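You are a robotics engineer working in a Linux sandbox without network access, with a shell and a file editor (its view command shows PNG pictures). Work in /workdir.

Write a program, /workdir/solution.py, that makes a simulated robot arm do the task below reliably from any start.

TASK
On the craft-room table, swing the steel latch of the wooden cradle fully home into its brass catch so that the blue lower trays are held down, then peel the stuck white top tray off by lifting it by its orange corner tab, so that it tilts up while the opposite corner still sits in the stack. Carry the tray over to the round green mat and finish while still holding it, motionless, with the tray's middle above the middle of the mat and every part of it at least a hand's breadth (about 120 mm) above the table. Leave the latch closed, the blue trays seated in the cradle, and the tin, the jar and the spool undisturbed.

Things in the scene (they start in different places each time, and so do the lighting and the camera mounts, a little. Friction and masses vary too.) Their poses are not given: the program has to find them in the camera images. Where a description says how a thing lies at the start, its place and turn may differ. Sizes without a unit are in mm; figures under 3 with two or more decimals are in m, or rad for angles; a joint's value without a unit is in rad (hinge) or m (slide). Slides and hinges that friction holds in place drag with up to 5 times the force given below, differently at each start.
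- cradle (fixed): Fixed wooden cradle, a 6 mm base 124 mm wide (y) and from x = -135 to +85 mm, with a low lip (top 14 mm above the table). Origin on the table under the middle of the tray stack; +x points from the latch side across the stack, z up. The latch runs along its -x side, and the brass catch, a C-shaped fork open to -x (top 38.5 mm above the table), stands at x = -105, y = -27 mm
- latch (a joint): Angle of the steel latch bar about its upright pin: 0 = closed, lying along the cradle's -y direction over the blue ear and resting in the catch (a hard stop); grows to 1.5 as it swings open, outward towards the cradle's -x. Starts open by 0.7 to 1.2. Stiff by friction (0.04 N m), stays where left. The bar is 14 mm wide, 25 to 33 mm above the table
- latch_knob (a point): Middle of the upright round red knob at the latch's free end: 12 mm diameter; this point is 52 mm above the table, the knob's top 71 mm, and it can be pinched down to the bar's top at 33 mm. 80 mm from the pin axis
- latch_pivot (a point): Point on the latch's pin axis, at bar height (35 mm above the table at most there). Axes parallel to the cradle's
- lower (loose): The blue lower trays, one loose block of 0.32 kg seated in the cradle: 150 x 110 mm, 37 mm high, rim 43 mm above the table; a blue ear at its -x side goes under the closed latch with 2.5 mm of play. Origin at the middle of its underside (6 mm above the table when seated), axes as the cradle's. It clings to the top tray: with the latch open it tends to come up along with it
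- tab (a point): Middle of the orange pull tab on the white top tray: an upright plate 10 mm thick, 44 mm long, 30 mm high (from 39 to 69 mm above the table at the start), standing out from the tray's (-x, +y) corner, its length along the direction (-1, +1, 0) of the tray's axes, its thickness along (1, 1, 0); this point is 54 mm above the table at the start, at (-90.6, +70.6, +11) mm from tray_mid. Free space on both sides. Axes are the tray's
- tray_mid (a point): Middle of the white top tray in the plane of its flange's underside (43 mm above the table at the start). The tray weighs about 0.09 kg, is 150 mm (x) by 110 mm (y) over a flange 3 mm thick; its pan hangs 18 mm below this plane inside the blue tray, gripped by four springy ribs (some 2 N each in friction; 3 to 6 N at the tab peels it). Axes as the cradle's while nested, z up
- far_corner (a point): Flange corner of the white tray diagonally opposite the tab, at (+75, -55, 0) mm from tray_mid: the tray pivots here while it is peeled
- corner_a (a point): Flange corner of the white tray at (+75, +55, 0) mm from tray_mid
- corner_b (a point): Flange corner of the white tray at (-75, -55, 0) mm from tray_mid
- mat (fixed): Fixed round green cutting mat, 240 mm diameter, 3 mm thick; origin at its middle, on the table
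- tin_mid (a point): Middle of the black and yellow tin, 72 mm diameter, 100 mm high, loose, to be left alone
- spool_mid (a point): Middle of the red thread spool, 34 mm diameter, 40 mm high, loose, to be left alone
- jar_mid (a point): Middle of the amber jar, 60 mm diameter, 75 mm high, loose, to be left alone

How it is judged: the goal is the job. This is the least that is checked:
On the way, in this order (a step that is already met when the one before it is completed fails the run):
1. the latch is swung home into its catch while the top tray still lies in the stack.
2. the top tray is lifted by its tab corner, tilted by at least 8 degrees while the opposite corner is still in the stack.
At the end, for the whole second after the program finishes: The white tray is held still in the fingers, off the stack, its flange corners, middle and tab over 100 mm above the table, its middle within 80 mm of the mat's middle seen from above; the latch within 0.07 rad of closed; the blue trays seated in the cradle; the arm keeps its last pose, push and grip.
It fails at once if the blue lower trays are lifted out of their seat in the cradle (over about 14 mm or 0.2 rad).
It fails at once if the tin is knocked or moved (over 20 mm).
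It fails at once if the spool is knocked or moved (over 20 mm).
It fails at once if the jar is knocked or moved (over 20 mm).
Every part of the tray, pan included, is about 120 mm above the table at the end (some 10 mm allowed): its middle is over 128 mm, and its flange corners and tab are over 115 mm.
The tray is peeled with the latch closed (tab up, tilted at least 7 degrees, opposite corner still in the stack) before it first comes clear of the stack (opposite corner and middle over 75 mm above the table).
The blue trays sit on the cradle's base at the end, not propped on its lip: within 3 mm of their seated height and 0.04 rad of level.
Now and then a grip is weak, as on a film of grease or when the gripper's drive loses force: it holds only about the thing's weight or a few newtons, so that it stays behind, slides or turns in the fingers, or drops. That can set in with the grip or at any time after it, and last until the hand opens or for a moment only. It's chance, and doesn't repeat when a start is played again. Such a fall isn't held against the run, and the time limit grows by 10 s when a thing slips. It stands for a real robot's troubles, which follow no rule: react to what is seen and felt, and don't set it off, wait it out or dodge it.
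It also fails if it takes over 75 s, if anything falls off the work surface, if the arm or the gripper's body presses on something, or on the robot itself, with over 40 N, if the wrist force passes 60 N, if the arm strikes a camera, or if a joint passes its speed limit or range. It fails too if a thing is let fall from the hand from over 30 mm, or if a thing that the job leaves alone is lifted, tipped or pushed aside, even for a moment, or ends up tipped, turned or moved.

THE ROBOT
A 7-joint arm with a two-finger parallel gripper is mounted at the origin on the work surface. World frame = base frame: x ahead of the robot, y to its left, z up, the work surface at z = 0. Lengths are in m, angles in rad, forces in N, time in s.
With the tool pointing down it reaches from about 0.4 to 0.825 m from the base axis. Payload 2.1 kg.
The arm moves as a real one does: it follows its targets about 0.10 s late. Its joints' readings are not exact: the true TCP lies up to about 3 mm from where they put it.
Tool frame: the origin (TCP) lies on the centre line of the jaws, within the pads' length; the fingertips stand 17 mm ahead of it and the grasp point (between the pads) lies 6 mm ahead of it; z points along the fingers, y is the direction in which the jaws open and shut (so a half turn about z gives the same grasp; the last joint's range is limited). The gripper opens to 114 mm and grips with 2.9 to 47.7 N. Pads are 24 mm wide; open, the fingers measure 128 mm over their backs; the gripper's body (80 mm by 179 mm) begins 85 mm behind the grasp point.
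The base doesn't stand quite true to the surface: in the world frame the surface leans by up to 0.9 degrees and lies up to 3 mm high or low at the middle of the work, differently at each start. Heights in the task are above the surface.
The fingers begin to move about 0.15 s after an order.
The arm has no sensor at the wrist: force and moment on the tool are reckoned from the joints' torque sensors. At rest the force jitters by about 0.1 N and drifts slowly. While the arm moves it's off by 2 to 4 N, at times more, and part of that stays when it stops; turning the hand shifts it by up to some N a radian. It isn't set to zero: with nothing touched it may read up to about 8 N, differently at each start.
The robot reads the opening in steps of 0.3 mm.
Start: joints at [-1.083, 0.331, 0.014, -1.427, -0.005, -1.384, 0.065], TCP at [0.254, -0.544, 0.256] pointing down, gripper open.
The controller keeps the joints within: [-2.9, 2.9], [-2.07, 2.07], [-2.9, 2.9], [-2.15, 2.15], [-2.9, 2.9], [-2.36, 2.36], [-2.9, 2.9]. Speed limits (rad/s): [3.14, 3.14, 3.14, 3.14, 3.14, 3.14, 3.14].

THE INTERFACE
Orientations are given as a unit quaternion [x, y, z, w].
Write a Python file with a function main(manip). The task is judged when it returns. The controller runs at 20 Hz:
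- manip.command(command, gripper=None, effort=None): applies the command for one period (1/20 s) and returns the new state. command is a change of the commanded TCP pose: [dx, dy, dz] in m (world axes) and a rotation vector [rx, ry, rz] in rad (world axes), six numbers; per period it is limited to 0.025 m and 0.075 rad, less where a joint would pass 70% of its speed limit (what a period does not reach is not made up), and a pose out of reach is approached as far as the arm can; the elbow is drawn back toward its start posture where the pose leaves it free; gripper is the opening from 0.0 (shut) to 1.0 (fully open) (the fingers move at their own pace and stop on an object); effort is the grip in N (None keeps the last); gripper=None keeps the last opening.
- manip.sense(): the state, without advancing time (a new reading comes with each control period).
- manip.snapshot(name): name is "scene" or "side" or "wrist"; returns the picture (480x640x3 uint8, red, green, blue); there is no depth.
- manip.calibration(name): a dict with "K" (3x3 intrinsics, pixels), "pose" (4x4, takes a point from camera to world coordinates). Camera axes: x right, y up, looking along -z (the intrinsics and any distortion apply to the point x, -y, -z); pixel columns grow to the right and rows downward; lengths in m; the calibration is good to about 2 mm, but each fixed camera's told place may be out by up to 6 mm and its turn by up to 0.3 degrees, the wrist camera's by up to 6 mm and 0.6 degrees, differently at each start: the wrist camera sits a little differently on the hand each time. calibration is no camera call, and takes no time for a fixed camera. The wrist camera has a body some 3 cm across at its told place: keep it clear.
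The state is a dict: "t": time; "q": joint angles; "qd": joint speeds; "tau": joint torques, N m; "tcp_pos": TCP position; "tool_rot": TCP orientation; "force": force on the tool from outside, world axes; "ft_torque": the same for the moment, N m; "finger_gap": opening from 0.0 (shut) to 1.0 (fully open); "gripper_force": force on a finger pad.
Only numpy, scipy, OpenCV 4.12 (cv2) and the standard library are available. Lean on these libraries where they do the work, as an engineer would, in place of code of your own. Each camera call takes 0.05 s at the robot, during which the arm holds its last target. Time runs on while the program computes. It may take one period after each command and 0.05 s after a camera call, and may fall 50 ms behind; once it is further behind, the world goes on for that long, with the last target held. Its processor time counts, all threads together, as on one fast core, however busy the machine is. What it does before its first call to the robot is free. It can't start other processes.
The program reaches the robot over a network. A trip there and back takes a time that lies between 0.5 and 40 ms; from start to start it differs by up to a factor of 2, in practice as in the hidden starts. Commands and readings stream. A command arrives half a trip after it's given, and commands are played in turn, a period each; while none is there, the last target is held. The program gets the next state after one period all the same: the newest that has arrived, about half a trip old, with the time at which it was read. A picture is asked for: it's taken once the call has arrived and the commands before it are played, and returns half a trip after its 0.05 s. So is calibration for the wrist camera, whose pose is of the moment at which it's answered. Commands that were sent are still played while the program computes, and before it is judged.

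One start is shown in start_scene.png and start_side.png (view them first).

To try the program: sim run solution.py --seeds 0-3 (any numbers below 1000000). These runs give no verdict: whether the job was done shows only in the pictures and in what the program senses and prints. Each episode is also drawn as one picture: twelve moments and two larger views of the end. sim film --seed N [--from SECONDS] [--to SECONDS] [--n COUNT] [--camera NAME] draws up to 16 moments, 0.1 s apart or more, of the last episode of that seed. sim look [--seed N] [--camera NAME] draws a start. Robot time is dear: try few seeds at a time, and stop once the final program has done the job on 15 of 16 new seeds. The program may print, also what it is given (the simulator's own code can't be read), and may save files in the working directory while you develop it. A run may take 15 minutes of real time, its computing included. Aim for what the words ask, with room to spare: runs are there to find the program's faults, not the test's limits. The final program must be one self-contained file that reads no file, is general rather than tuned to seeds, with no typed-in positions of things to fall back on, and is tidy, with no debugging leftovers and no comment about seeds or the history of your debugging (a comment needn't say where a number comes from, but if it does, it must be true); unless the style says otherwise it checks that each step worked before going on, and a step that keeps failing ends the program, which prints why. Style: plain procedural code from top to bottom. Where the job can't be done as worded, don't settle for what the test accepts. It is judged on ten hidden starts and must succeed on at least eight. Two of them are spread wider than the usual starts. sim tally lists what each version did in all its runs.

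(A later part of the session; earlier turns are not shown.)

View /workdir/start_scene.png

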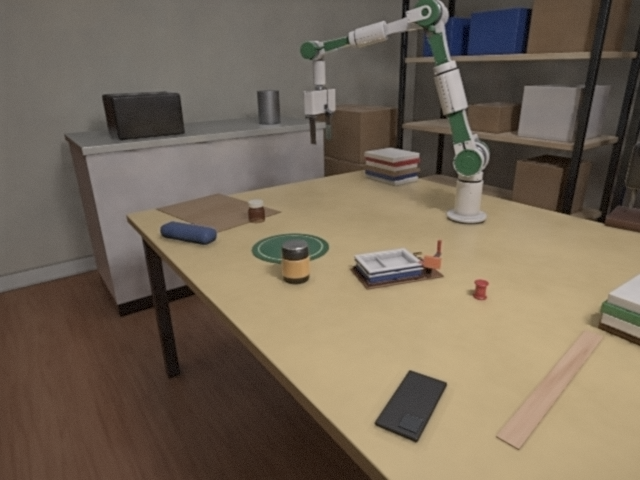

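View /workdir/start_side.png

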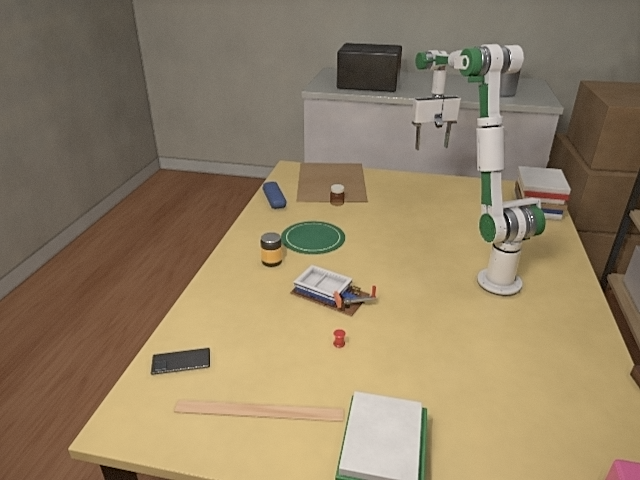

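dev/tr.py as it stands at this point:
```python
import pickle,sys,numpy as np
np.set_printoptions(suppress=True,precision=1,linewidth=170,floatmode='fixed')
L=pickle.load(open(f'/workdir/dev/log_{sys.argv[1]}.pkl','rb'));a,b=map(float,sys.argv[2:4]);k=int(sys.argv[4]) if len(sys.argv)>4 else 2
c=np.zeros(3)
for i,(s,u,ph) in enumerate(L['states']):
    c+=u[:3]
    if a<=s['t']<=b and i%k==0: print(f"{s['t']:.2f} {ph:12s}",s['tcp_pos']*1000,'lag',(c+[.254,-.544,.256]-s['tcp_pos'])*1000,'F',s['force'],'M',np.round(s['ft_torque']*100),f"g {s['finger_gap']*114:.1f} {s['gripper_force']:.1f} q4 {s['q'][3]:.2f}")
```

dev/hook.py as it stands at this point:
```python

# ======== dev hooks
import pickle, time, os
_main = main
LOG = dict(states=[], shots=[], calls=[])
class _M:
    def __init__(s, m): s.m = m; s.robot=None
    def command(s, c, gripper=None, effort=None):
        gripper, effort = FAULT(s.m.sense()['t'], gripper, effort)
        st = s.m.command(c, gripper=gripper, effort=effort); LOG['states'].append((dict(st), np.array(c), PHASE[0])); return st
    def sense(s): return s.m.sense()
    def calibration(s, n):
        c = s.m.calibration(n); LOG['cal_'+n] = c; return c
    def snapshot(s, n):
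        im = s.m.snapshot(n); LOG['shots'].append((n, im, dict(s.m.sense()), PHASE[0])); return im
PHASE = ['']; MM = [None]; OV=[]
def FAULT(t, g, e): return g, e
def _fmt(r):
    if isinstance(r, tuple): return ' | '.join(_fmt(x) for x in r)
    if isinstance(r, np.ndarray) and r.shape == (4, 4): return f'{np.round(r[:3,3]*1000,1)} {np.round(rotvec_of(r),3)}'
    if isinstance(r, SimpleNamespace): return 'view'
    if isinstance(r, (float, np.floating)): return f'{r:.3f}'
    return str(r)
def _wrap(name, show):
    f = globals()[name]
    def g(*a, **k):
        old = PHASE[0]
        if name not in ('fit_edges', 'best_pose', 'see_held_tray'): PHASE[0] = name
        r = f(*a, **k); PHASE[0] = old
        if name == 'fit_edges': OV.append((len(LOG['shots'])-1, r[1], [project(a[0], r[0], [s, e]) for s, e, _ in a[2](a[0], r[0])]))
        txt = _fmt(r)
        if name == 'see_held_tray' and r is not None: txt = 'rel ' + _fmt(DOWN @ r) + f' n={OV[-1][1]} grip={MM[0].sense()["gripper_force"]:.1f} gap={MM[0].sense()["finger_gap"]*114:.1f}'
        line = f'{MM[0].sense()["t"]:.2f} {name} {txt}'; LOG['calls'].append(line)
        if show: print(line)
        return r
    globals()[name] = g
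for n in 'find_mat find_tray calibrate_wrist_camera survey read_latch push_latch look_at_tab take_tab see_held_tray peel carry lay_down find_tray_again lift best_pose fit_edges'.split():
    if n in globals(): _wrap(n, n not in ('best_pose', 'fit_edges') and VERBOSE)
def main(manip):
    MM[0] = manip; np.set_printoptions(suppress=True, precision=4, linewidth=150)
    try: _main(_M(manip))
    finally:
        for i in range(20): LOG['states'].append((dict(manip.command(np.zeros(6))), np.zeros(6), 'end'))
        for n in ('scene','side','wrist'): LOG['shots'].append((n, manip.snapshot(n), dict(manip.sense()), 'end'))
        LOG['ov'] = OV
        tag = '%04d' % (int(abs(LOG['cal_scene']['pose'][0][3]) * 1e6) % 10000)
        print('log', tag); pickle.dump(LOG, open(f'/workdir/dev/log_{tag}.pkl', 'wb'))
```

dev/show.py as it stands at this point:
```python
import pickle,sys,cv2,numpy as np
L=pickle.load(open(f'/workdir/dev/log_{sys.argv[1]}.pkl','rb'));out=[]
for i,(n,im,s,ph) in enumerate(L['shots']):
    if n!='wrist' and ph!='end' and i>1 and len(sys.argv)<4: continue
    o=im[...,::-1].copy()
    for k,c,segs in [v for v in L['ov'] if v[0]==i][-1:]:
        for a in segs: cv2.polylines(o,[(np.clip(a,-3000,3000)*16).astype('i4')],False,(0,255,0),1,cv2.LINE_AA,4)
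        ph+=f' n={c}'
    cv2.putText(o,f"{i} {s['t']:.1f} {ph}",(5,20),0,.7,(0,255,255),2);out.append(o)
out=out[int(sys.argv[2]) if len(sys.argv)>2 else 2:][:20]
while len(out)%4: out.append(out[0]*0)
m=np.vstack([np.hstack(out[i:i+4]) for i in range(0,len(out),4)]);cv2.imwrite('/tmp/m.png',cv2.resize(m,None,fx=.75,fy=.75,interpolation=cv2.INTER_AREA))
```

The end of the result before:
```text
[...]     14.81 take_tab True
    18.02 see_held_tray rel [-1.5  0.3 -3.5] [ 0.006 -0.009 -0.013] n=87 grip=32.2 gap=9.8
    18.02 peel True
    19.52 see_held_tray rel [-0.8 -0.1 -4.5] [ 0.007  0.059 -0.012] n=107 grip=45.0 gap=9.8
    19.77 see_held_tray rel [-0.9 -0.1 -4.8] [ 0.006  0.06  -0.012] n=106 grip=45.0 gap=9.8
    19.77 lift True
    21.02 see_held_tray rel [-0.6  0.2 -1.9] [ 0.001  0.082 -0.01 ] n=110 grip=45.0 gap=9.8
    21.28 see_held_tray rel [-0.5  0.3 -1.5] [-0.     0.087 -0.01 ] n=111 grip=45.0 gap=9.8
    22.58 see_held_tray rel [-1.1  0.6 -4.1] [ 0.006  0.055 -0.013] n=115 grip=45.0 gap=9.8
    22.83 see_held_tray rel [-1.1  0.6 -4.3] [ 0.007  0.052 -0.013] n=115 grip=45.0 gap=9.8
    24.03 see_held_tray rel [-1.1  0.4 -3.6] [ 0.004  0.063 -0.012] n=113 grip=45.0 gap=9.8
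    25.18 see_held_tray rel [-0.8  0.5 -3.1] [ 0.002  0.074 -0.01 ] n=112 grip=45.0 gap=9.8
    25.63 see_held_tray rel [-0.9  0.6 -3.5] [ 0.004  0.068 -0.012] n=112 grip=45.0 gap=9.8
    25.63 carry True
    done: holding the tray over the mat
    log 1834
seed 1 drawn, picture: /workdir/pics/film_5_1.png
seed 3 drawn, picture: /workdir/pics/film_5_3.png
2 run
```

```bash
cd /workdir; python3 dev/show.py 0580 2; cp /tmp/m.png /tmp/m1.png; python3 dev/tr.py 0580 19.5 26 2
cat > dev/blue.py <<'E'
import pickle,sys,cv2,numpy as np,re
rows=[]
for tag in sys.argv[1:]:
    L=pickle.load(open(f'/workdir/dev/log_{tag}.pkl','rb'));c=L['cal_scene'];W=np.linalg.inv(c['pose']@np.diag([1,-1,-1,1]))
    l=[x for x in L['calls'] if ' survey' in x][0];v=[float(x) for x in re.findall(r'-?\d+\.\d*',l)]
    y=v[6]+np.pi/4;p=np.array(v[1:4])/1000+[.0906*np.cos(y)+.0706*np.sin(y),.0906*np.sin(y)-.0706*np.cos(y),-.01]
    u=c['K']@(W[:3,:3]@p+W[:3,3]);u=(u[:2]/u[2]).astype(int);o=[]
    for n,im,s,ph in L['shots']:
        if n=='scene':
            z=cv2.resize(im[u[1]-35:u[1]+35,u[0]-55:u[0]+55,::-1],None,fx=4,fy=4,interpolation=cv2.INTER_CUBIC);cv2.putText(z,f"{s['t']:.1f} {ph}",(5,20),0,.7,(0,255,255),2);o.append(z)
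    o=o[:11]+o[-1:]
    rows+=[np.hstack(o[i:i+4]) for i in range(0,12,4)]
cv2.imwrite('/tmp/m2.png',np.vstack(rows))
E
python3 dev/blue.py 0580 1834
```

View /tmp/m1.png

View /tmp/m2.png

```text
19.51 lift         [507.3 189.4 165.7] lag [ 0.2 -0.2  0.5] F [ 4.9  0.7 -5.8] M [ 20.0 -19.0  29.0] g 9.8 44.9 q4 -1.48
19.72 carry        [507.3 189.4 165.8] lag [ 0.1 -0.3  0.5] F [ 4.2  0.7 -5.8] M [ 21.0 -15.0  25.0] g 9.8 44.9 q4 -1.48
19.82 carry        [507.5 189.4 166.2] lag [-0.4 -0.1  0.2] F [ 3.7  0.2 -6.1] M [ 17.0 -10.0  22.0] g 9.8 44.9 q4 -1.48
19.92 carry        [509.0 189.3 167.3] lag [-3.1  0.4 -0.4] F [ 3.7  0.5 -5.1] M [ 17.0 -13.0  21.0] g 9.8 44.9 q4 -1.49
20.02 carry        [508.3 186.4 167.2] lag [-4.4  3.9  0.6] F [ 4.1  0.4 -5.3] M [  4.0 -18.0  27.0] g 9.8 44.9 q4 -1.51
20.12 carry        [504.9 190.2 168.3] lag [-3.8  1.0  0.7] F [ 4.9  0.9 -4.1] M [ 13.0 -19.0  31.0] g 9.8 44.9 q4 -1.54
20.22 carry        [501.6 192.3 169.7] lag [-3.5 -0.1  0.5] F [ 2.6  0.0 -4.2] M [13.0  1.0 12.0] g 9.8 44.9 q4 -1.58
20.32 carry        [498.3 193.6 171.3] lag [-3.1 -0.4  0.1] F [ 4.1  0.8 -5.2] M [22.0  6.0 28.0] g 9.8 44.9 q4 -1.63
20.42 carry        [494.6 196.2 172.8] lag [-1.8 -2.2 -0.3] F [ 4.2  0.9 -4.1] M [19.0  8.0 27.0] g 9.8 44.9 q4 -1.67
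20.52 carry        [492.0 197.2 173.9] lag [-0.8 -2.7 -0.8] F [ 3.6  0.9 -1.3] M [ 6.0 -5.0 27.0] g 9.8 44.9 q4 -1.70
20.62 carry        [488.4 196.7 174.6] lag [ 2.0 -2.0 -1.2] F [ 2.3 -0.5 -1.5] M [ 2.0 18.0 21.0] g 9.8 44.9 q4 -1.73
20.72 carry        [488.9 196.3 174.3] lag [ 1.4 -1.5 -0.8] F [2.2 0.1 0.3] M [-4.0 -5.0 14.0] g 9.8 44.9 q4 -1.74
20.82 carry        [489.4 195.6 173.6] lag [ 0.9 -0.8 -0.2] F [ 2.1  0.1 -0.7] M [ 1.0  0.0 13.0] g 9.8 44.9 q4 -1.74
20.92 carry        [489.8 195.1 173.6] lag [ 0.5 -0.3 -0.1] F [ 1.4  0.6 -1.9] M [ 8.0 10.0 12.0] g 9.8 44.9 q4 -1.74
21.07 carry        [490.0 194.9 173.7] lag [ 0.3 -0.1 -0.2] F [ 1.9  0.6 -1.3] M [ 6.0  6.0 15.0] g 9.8 44.9 q4 -1.74
21.17 carry        [490.0 194.8 173.7] lag [ 0.3 -0.0 -0.2] F [ 2.4  0.4 -1.7] M [ 8.0  8.0 16.0] g 9.8 44.9 q4 -1.74
21.32 lay_down     [490.0 194.8 173.8] lag [ 0.3  0.0 -0.4] F [ 2.3  0.6 -1.4] M [ 8.0  7.0 17.0] g 9.8 44.9 q4 -1.74
21.42 lay_down     [490.1 194.9 173.6] lag [ 0.2 -0.1 -1.3] F [ 2.4  0.7 -1.2] M [ 6.0  5.0 18.0] g 9.8 44.9 q4 -1.74
21.52 lay_down     [490.5 195.1 172.5] lag [-0.2 -0.4 -2.5] F [ 2.1  1.5 -0.7] M [ 7.0  1.0 21.0] g 9.8 44.9 q4 -1.74
21.62 lay_down     [490.4 195.2 169.6] lag [-0.1 -0.4 -3.7] F [ 2.2  1.0 -0.3] M [ 3.0 -1.0 19.0] g 9.8 44.9 q4 -1.74
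21.72 lay_down     [490.3 195.2 165.1] lag [-0.0 -0.4 -4.9] F [ 1.7  2.0 -0.6] M [ 8.0  3.0 24.0] g 9.8 44.9 q4 -1.75
21.82 lay_down     [490.2 195.1 158.8] lag [ 0.1 -0.4 -6.2] F [3.1 3.1 0.4] M [ 5.0 -6.0 37.0] g 9.8 44.9 q4 -1.76
21.92 lay_down     [490.2 195.1 151.0] lag [ 0.1 -0.3 -7.4] F [ 0.5  1.1 -0.0] M [ 2.0  2.0 12.0] g 9.8 44.9 q4 -1.76
22.02 lay_down     [490.1 195.1 141.8] lag [ 0.1 -0.3 -8.3] F [ 2.1  1.4 -0.6] M [ 4.0 -0.0 21.0] g 9.8 44.9 q4 -1.77
22.12 lay_down     [490.1 195.1 131.5] lag [ 0.2 -0.3 -8.9] F [ 2.3  1.8 -0.9] M [ 6.0  2.0 23.0] g 9.8 44.9 q4 -1.78
22.22 lay_down     [490.1 195.1 120.6] lag [ 0.2 -0.3 -9.1] F [ 2.9  1.3 -0.3] M [ 4.0 -3.0 24.0] g 9.8 44.9 q4 -1.79
22.32 lay_down     [490.1 195.1 109.5] lag [ 0.2 -0.3 -8.9] F [ 2.3  1.8 -0.3] M [ 5.0 -2.0 25.0] g 9.8 44.9 q4 -1.80
22.42 lay_down     [490.0 195.1  98.7] lag [ 0.2 -0.3 -8.3] F [ 1.5  1.5 -1.1] M [ 8.0  4.0 19.0] g 9.8 44.9 q4 -1.81
22.52 lay_down     [490.0 195.1  88.8] lag [ 0.2 -0.3 -7.3] F [2.0 1.4 1.0] M [ -3.0 -11.0  22.0] g 9.8 44.9 q4 -1.82
22.62 lay_down     [490.0 195.1  80.0] lag [ 0.2 -0.3 -6.1] F [ 1.4  2.3 -0.6] M [ 7.0  2.0 23.0] g 9.8 44.9 q4 -1.83
22.72 lay_down     [490.0 195.1  72.7] lag [ 0.2 -0.3 -4.6] F [ 2.7  2.4 -1.5] M [13.0  3.0 32.0] g 9.8 44.9 q4 -1.83
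22.82 lay_down     [493.5 195.2  69.1] lag [-3.3 -0.4 -5.0] F [ 0.3 -0.6  6.1] M [-10.0 -35.0   6.0] g 9.8 44.9 q4 -1.83
22.92 lay_down     [494.7 194.0  65.3] lag [-4.5  0.8 -3.7] F [1.8 3.3 5.4] M [-14.0 -58.0  39.0] g 9.8 45.0 q4 -1.84
23.02 lay_down     [494.2 194.2  62.9] lag [-4.0  0.6 -2.1] F [2.0 3.3 5.7] M [-25.0 -86.0  33.0] g 9.8 45.0 q4 -1.84
23.12 lay_down     [493.9 194.1  61.7] lag [-3.7  0.7 -1.1] F [2.8 3.2 6.1] M [ -21.0 -100.0   31.0] g 9.8 45.0 q4 -1.84
23.22 lay_down     [493.7 194.0  61.2] lag [-3.5  0.8 -0.7] F [5.0 2.5 5.5] M [ -32.0 -119.0   37.0] g 9.8 45.0 q4 -1.84
23.32 lay_down     [492.5 194.3  60.9] lag [-2.3  0.5 -0.3] F [4.6 1.6 5.6] M [ -31.0 -118.0   31.0] g 9.8 45.0 q4 -1.84
23.42 find_tray_again [491.6 194.7  60.6] lag [-1.4  0.2  0.0] F [5.5 1.4 4.8] M [ -26.0 -115.0   33.0] g 9.8 45.0 q4 -1.84
23.52 find_tray_again [486.5 196.4  59.0] lag [ 3.8 -1.6  1.6] F [ 3.3  3.4 -2.3] M [36.0  6.0 32.0] g 12.6 0.0 q4 -1.84
23.62 find_tray_again [484.0 197.6  57.8] lag [ 6.3 -2.8  2.8] F [ 2.1  2.3 -1.2] M [21.0  4.0 22.0] g 24.4 0.0 q4 -1.84
23.72 find_tray_again [486.2 196.5  57.9] lag [ 4.1 -1.7  2.7] F [ 2.4  1.5 -1.2] M [ 9.0 -1.0 27.0] g 32.7 0.0 q4 -1.84
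23.82 find_tray_again [486.9 196.1  58.0] lag [ 3.3 -1.3  2.6] F [ 3.1  1.3 -0.9] M [10.0 -6.0 24.0] g 33.9 0.0 q4 -1.84
23.92 find_tray_again [487.0 195.7  58.1] lag [ 3.2 -0.9  2.7] F [ 2.5  1.4 -1.9] M [14.0  5.0 25.0] g 33.9 0.0 q4 -1.84
24.02 find_tray_again [488.2 195.4  58.9] lag [ 2.1 -0.6  5.8] F [ 1.7  2.4 -2.3] M [19.0  7.0 24.0] g 33.9 0.0 q4 -1.84
24.12 find_tray_again [488.3 195.0  63.0] lag [ 2.2 -0.0 11.4] F [ 2.9  2.2 -2.7] M [18.0  5.0 31.0] g 33.9 0.0 q4 -1.84
24.22 find_tray_again [489.5 194.8  73.7] lag [ 1.3  0.2 13.0] F [ 2.6  2.2 -3.3] M [24.0 12.0 29.0] g 33.9 0.0 q4 -1.83
24.32 find_tray_again [490.6 195.1  86.5] lag [ 0.4 -0.0  9.9] F [ 2.3  1.0 -1.9] M [17.0  6.0 21.0] g 33.9 0.0 q4 -1.81
24.42 find_tray_again [491.2 195.4  96.1] lag [-0.2 -0.2  4.2] F [ 1.9  2.1 -1.9] M [19.0 10.0 24.0] g 33.9 0.0 q4 -1.80
24.52 find_tray_again [491.2 195.5  99.8] lag [ 0.0 -0.4  1.2] F [ 3.1  2.3 -3.1] M [24.0 11.0 31.0] g 33.9 0.0 q4 -1.80
24.62 find_tray_again [490.9 195.2 101.5] lag [ 3.9 -1.5  8.9] F [ 2.9  1.9 -3.3] M [19.0  7.0 30.0] g 33.9 0.0 q4 -1.80
24.72 find_tray_again [493.4 194.1 113.0] lag [11.3 -4.4 23.5] F [ 0.5  2.8 -2.7] M [17.0  8.0 20.0] g 33.9 0.0 q4 -1.78
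24.82 find_tray_again [502.9 190.1 140.1] lag [16.6 -6.2 35.3] F [ 1.8  1.4 -4.7] M [24.0 18.0 18.0] g 33.9 0.0 q4 -1.73
24.92 find_tray_again [518.8 184.7 179.2] lag [16.7 -7.1 38.0] F [ 0.8  3.7 -3.2] M [26.0 15.0 29.0] g 33.9 0.0 q4 -1.65
25.02 find_tray_again [537.0 178.9 220.2] lag [11.2 -6.4 30.5] F [ 3.2  2.0 -1.0] M [16.0 -6.0 25.0] g 33.9 0.0 q4 -1.57
25.12 find_tray_again [549.6 172.0 252.1] lag [ 5.3 -2.1 16.1] F [ 2.9  1.8 -0.1] M [14.0 -1.0 24.0] g 33.9 0.0 q4 -1.49
25.22 find_tray_again [556.0 166.2 269.3] lag [0.1 3.2 2.3] F [1.8 3.2 0.0] M [12.0  0.0 31.0] g 33.9 0.0 q4 -1.45
25.32 find_tray_again [556.2 167.0 272.7] lag [-0.1  2.4 -1.1] F [ 2.7  1.7 -1.5] M [12.0  4.0 28.0] g 33.9 0.0 q4 -1.45
25.42 find_tray_again [554.5 171.8 272.3] lag [ 1.6 -2.4 -0.8] F [ 1.6  1.3 -0.3] M [13.0  1.0 14.0] g 33.9 0.0 q4 -1.45
25.52 find_tray_again [554.8 171.1 271.9] lag [ 1.3 -1.7 -0.3] F [ 2.4  1.4 -1.2] M [11.0  1.0 23.0] g 33.9 0.0 q4 -1.45
25.62 find_tray_again [555.0 170.6 271.5] lag [ 1.1 -1.3  0.1] F [ 2.6  1.4 -1.2] M [10.0  1.0 22.0] g 33.9 0.0 q4 -1.45
25.98 end          [555.8 169.6 271.1] lag [ 0.4 -0.2  0.5] F [ 3.5  2.5 -0.8] M [11.0 -4.0 36.0] g 33.9 0.0 q4 -1.45
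```

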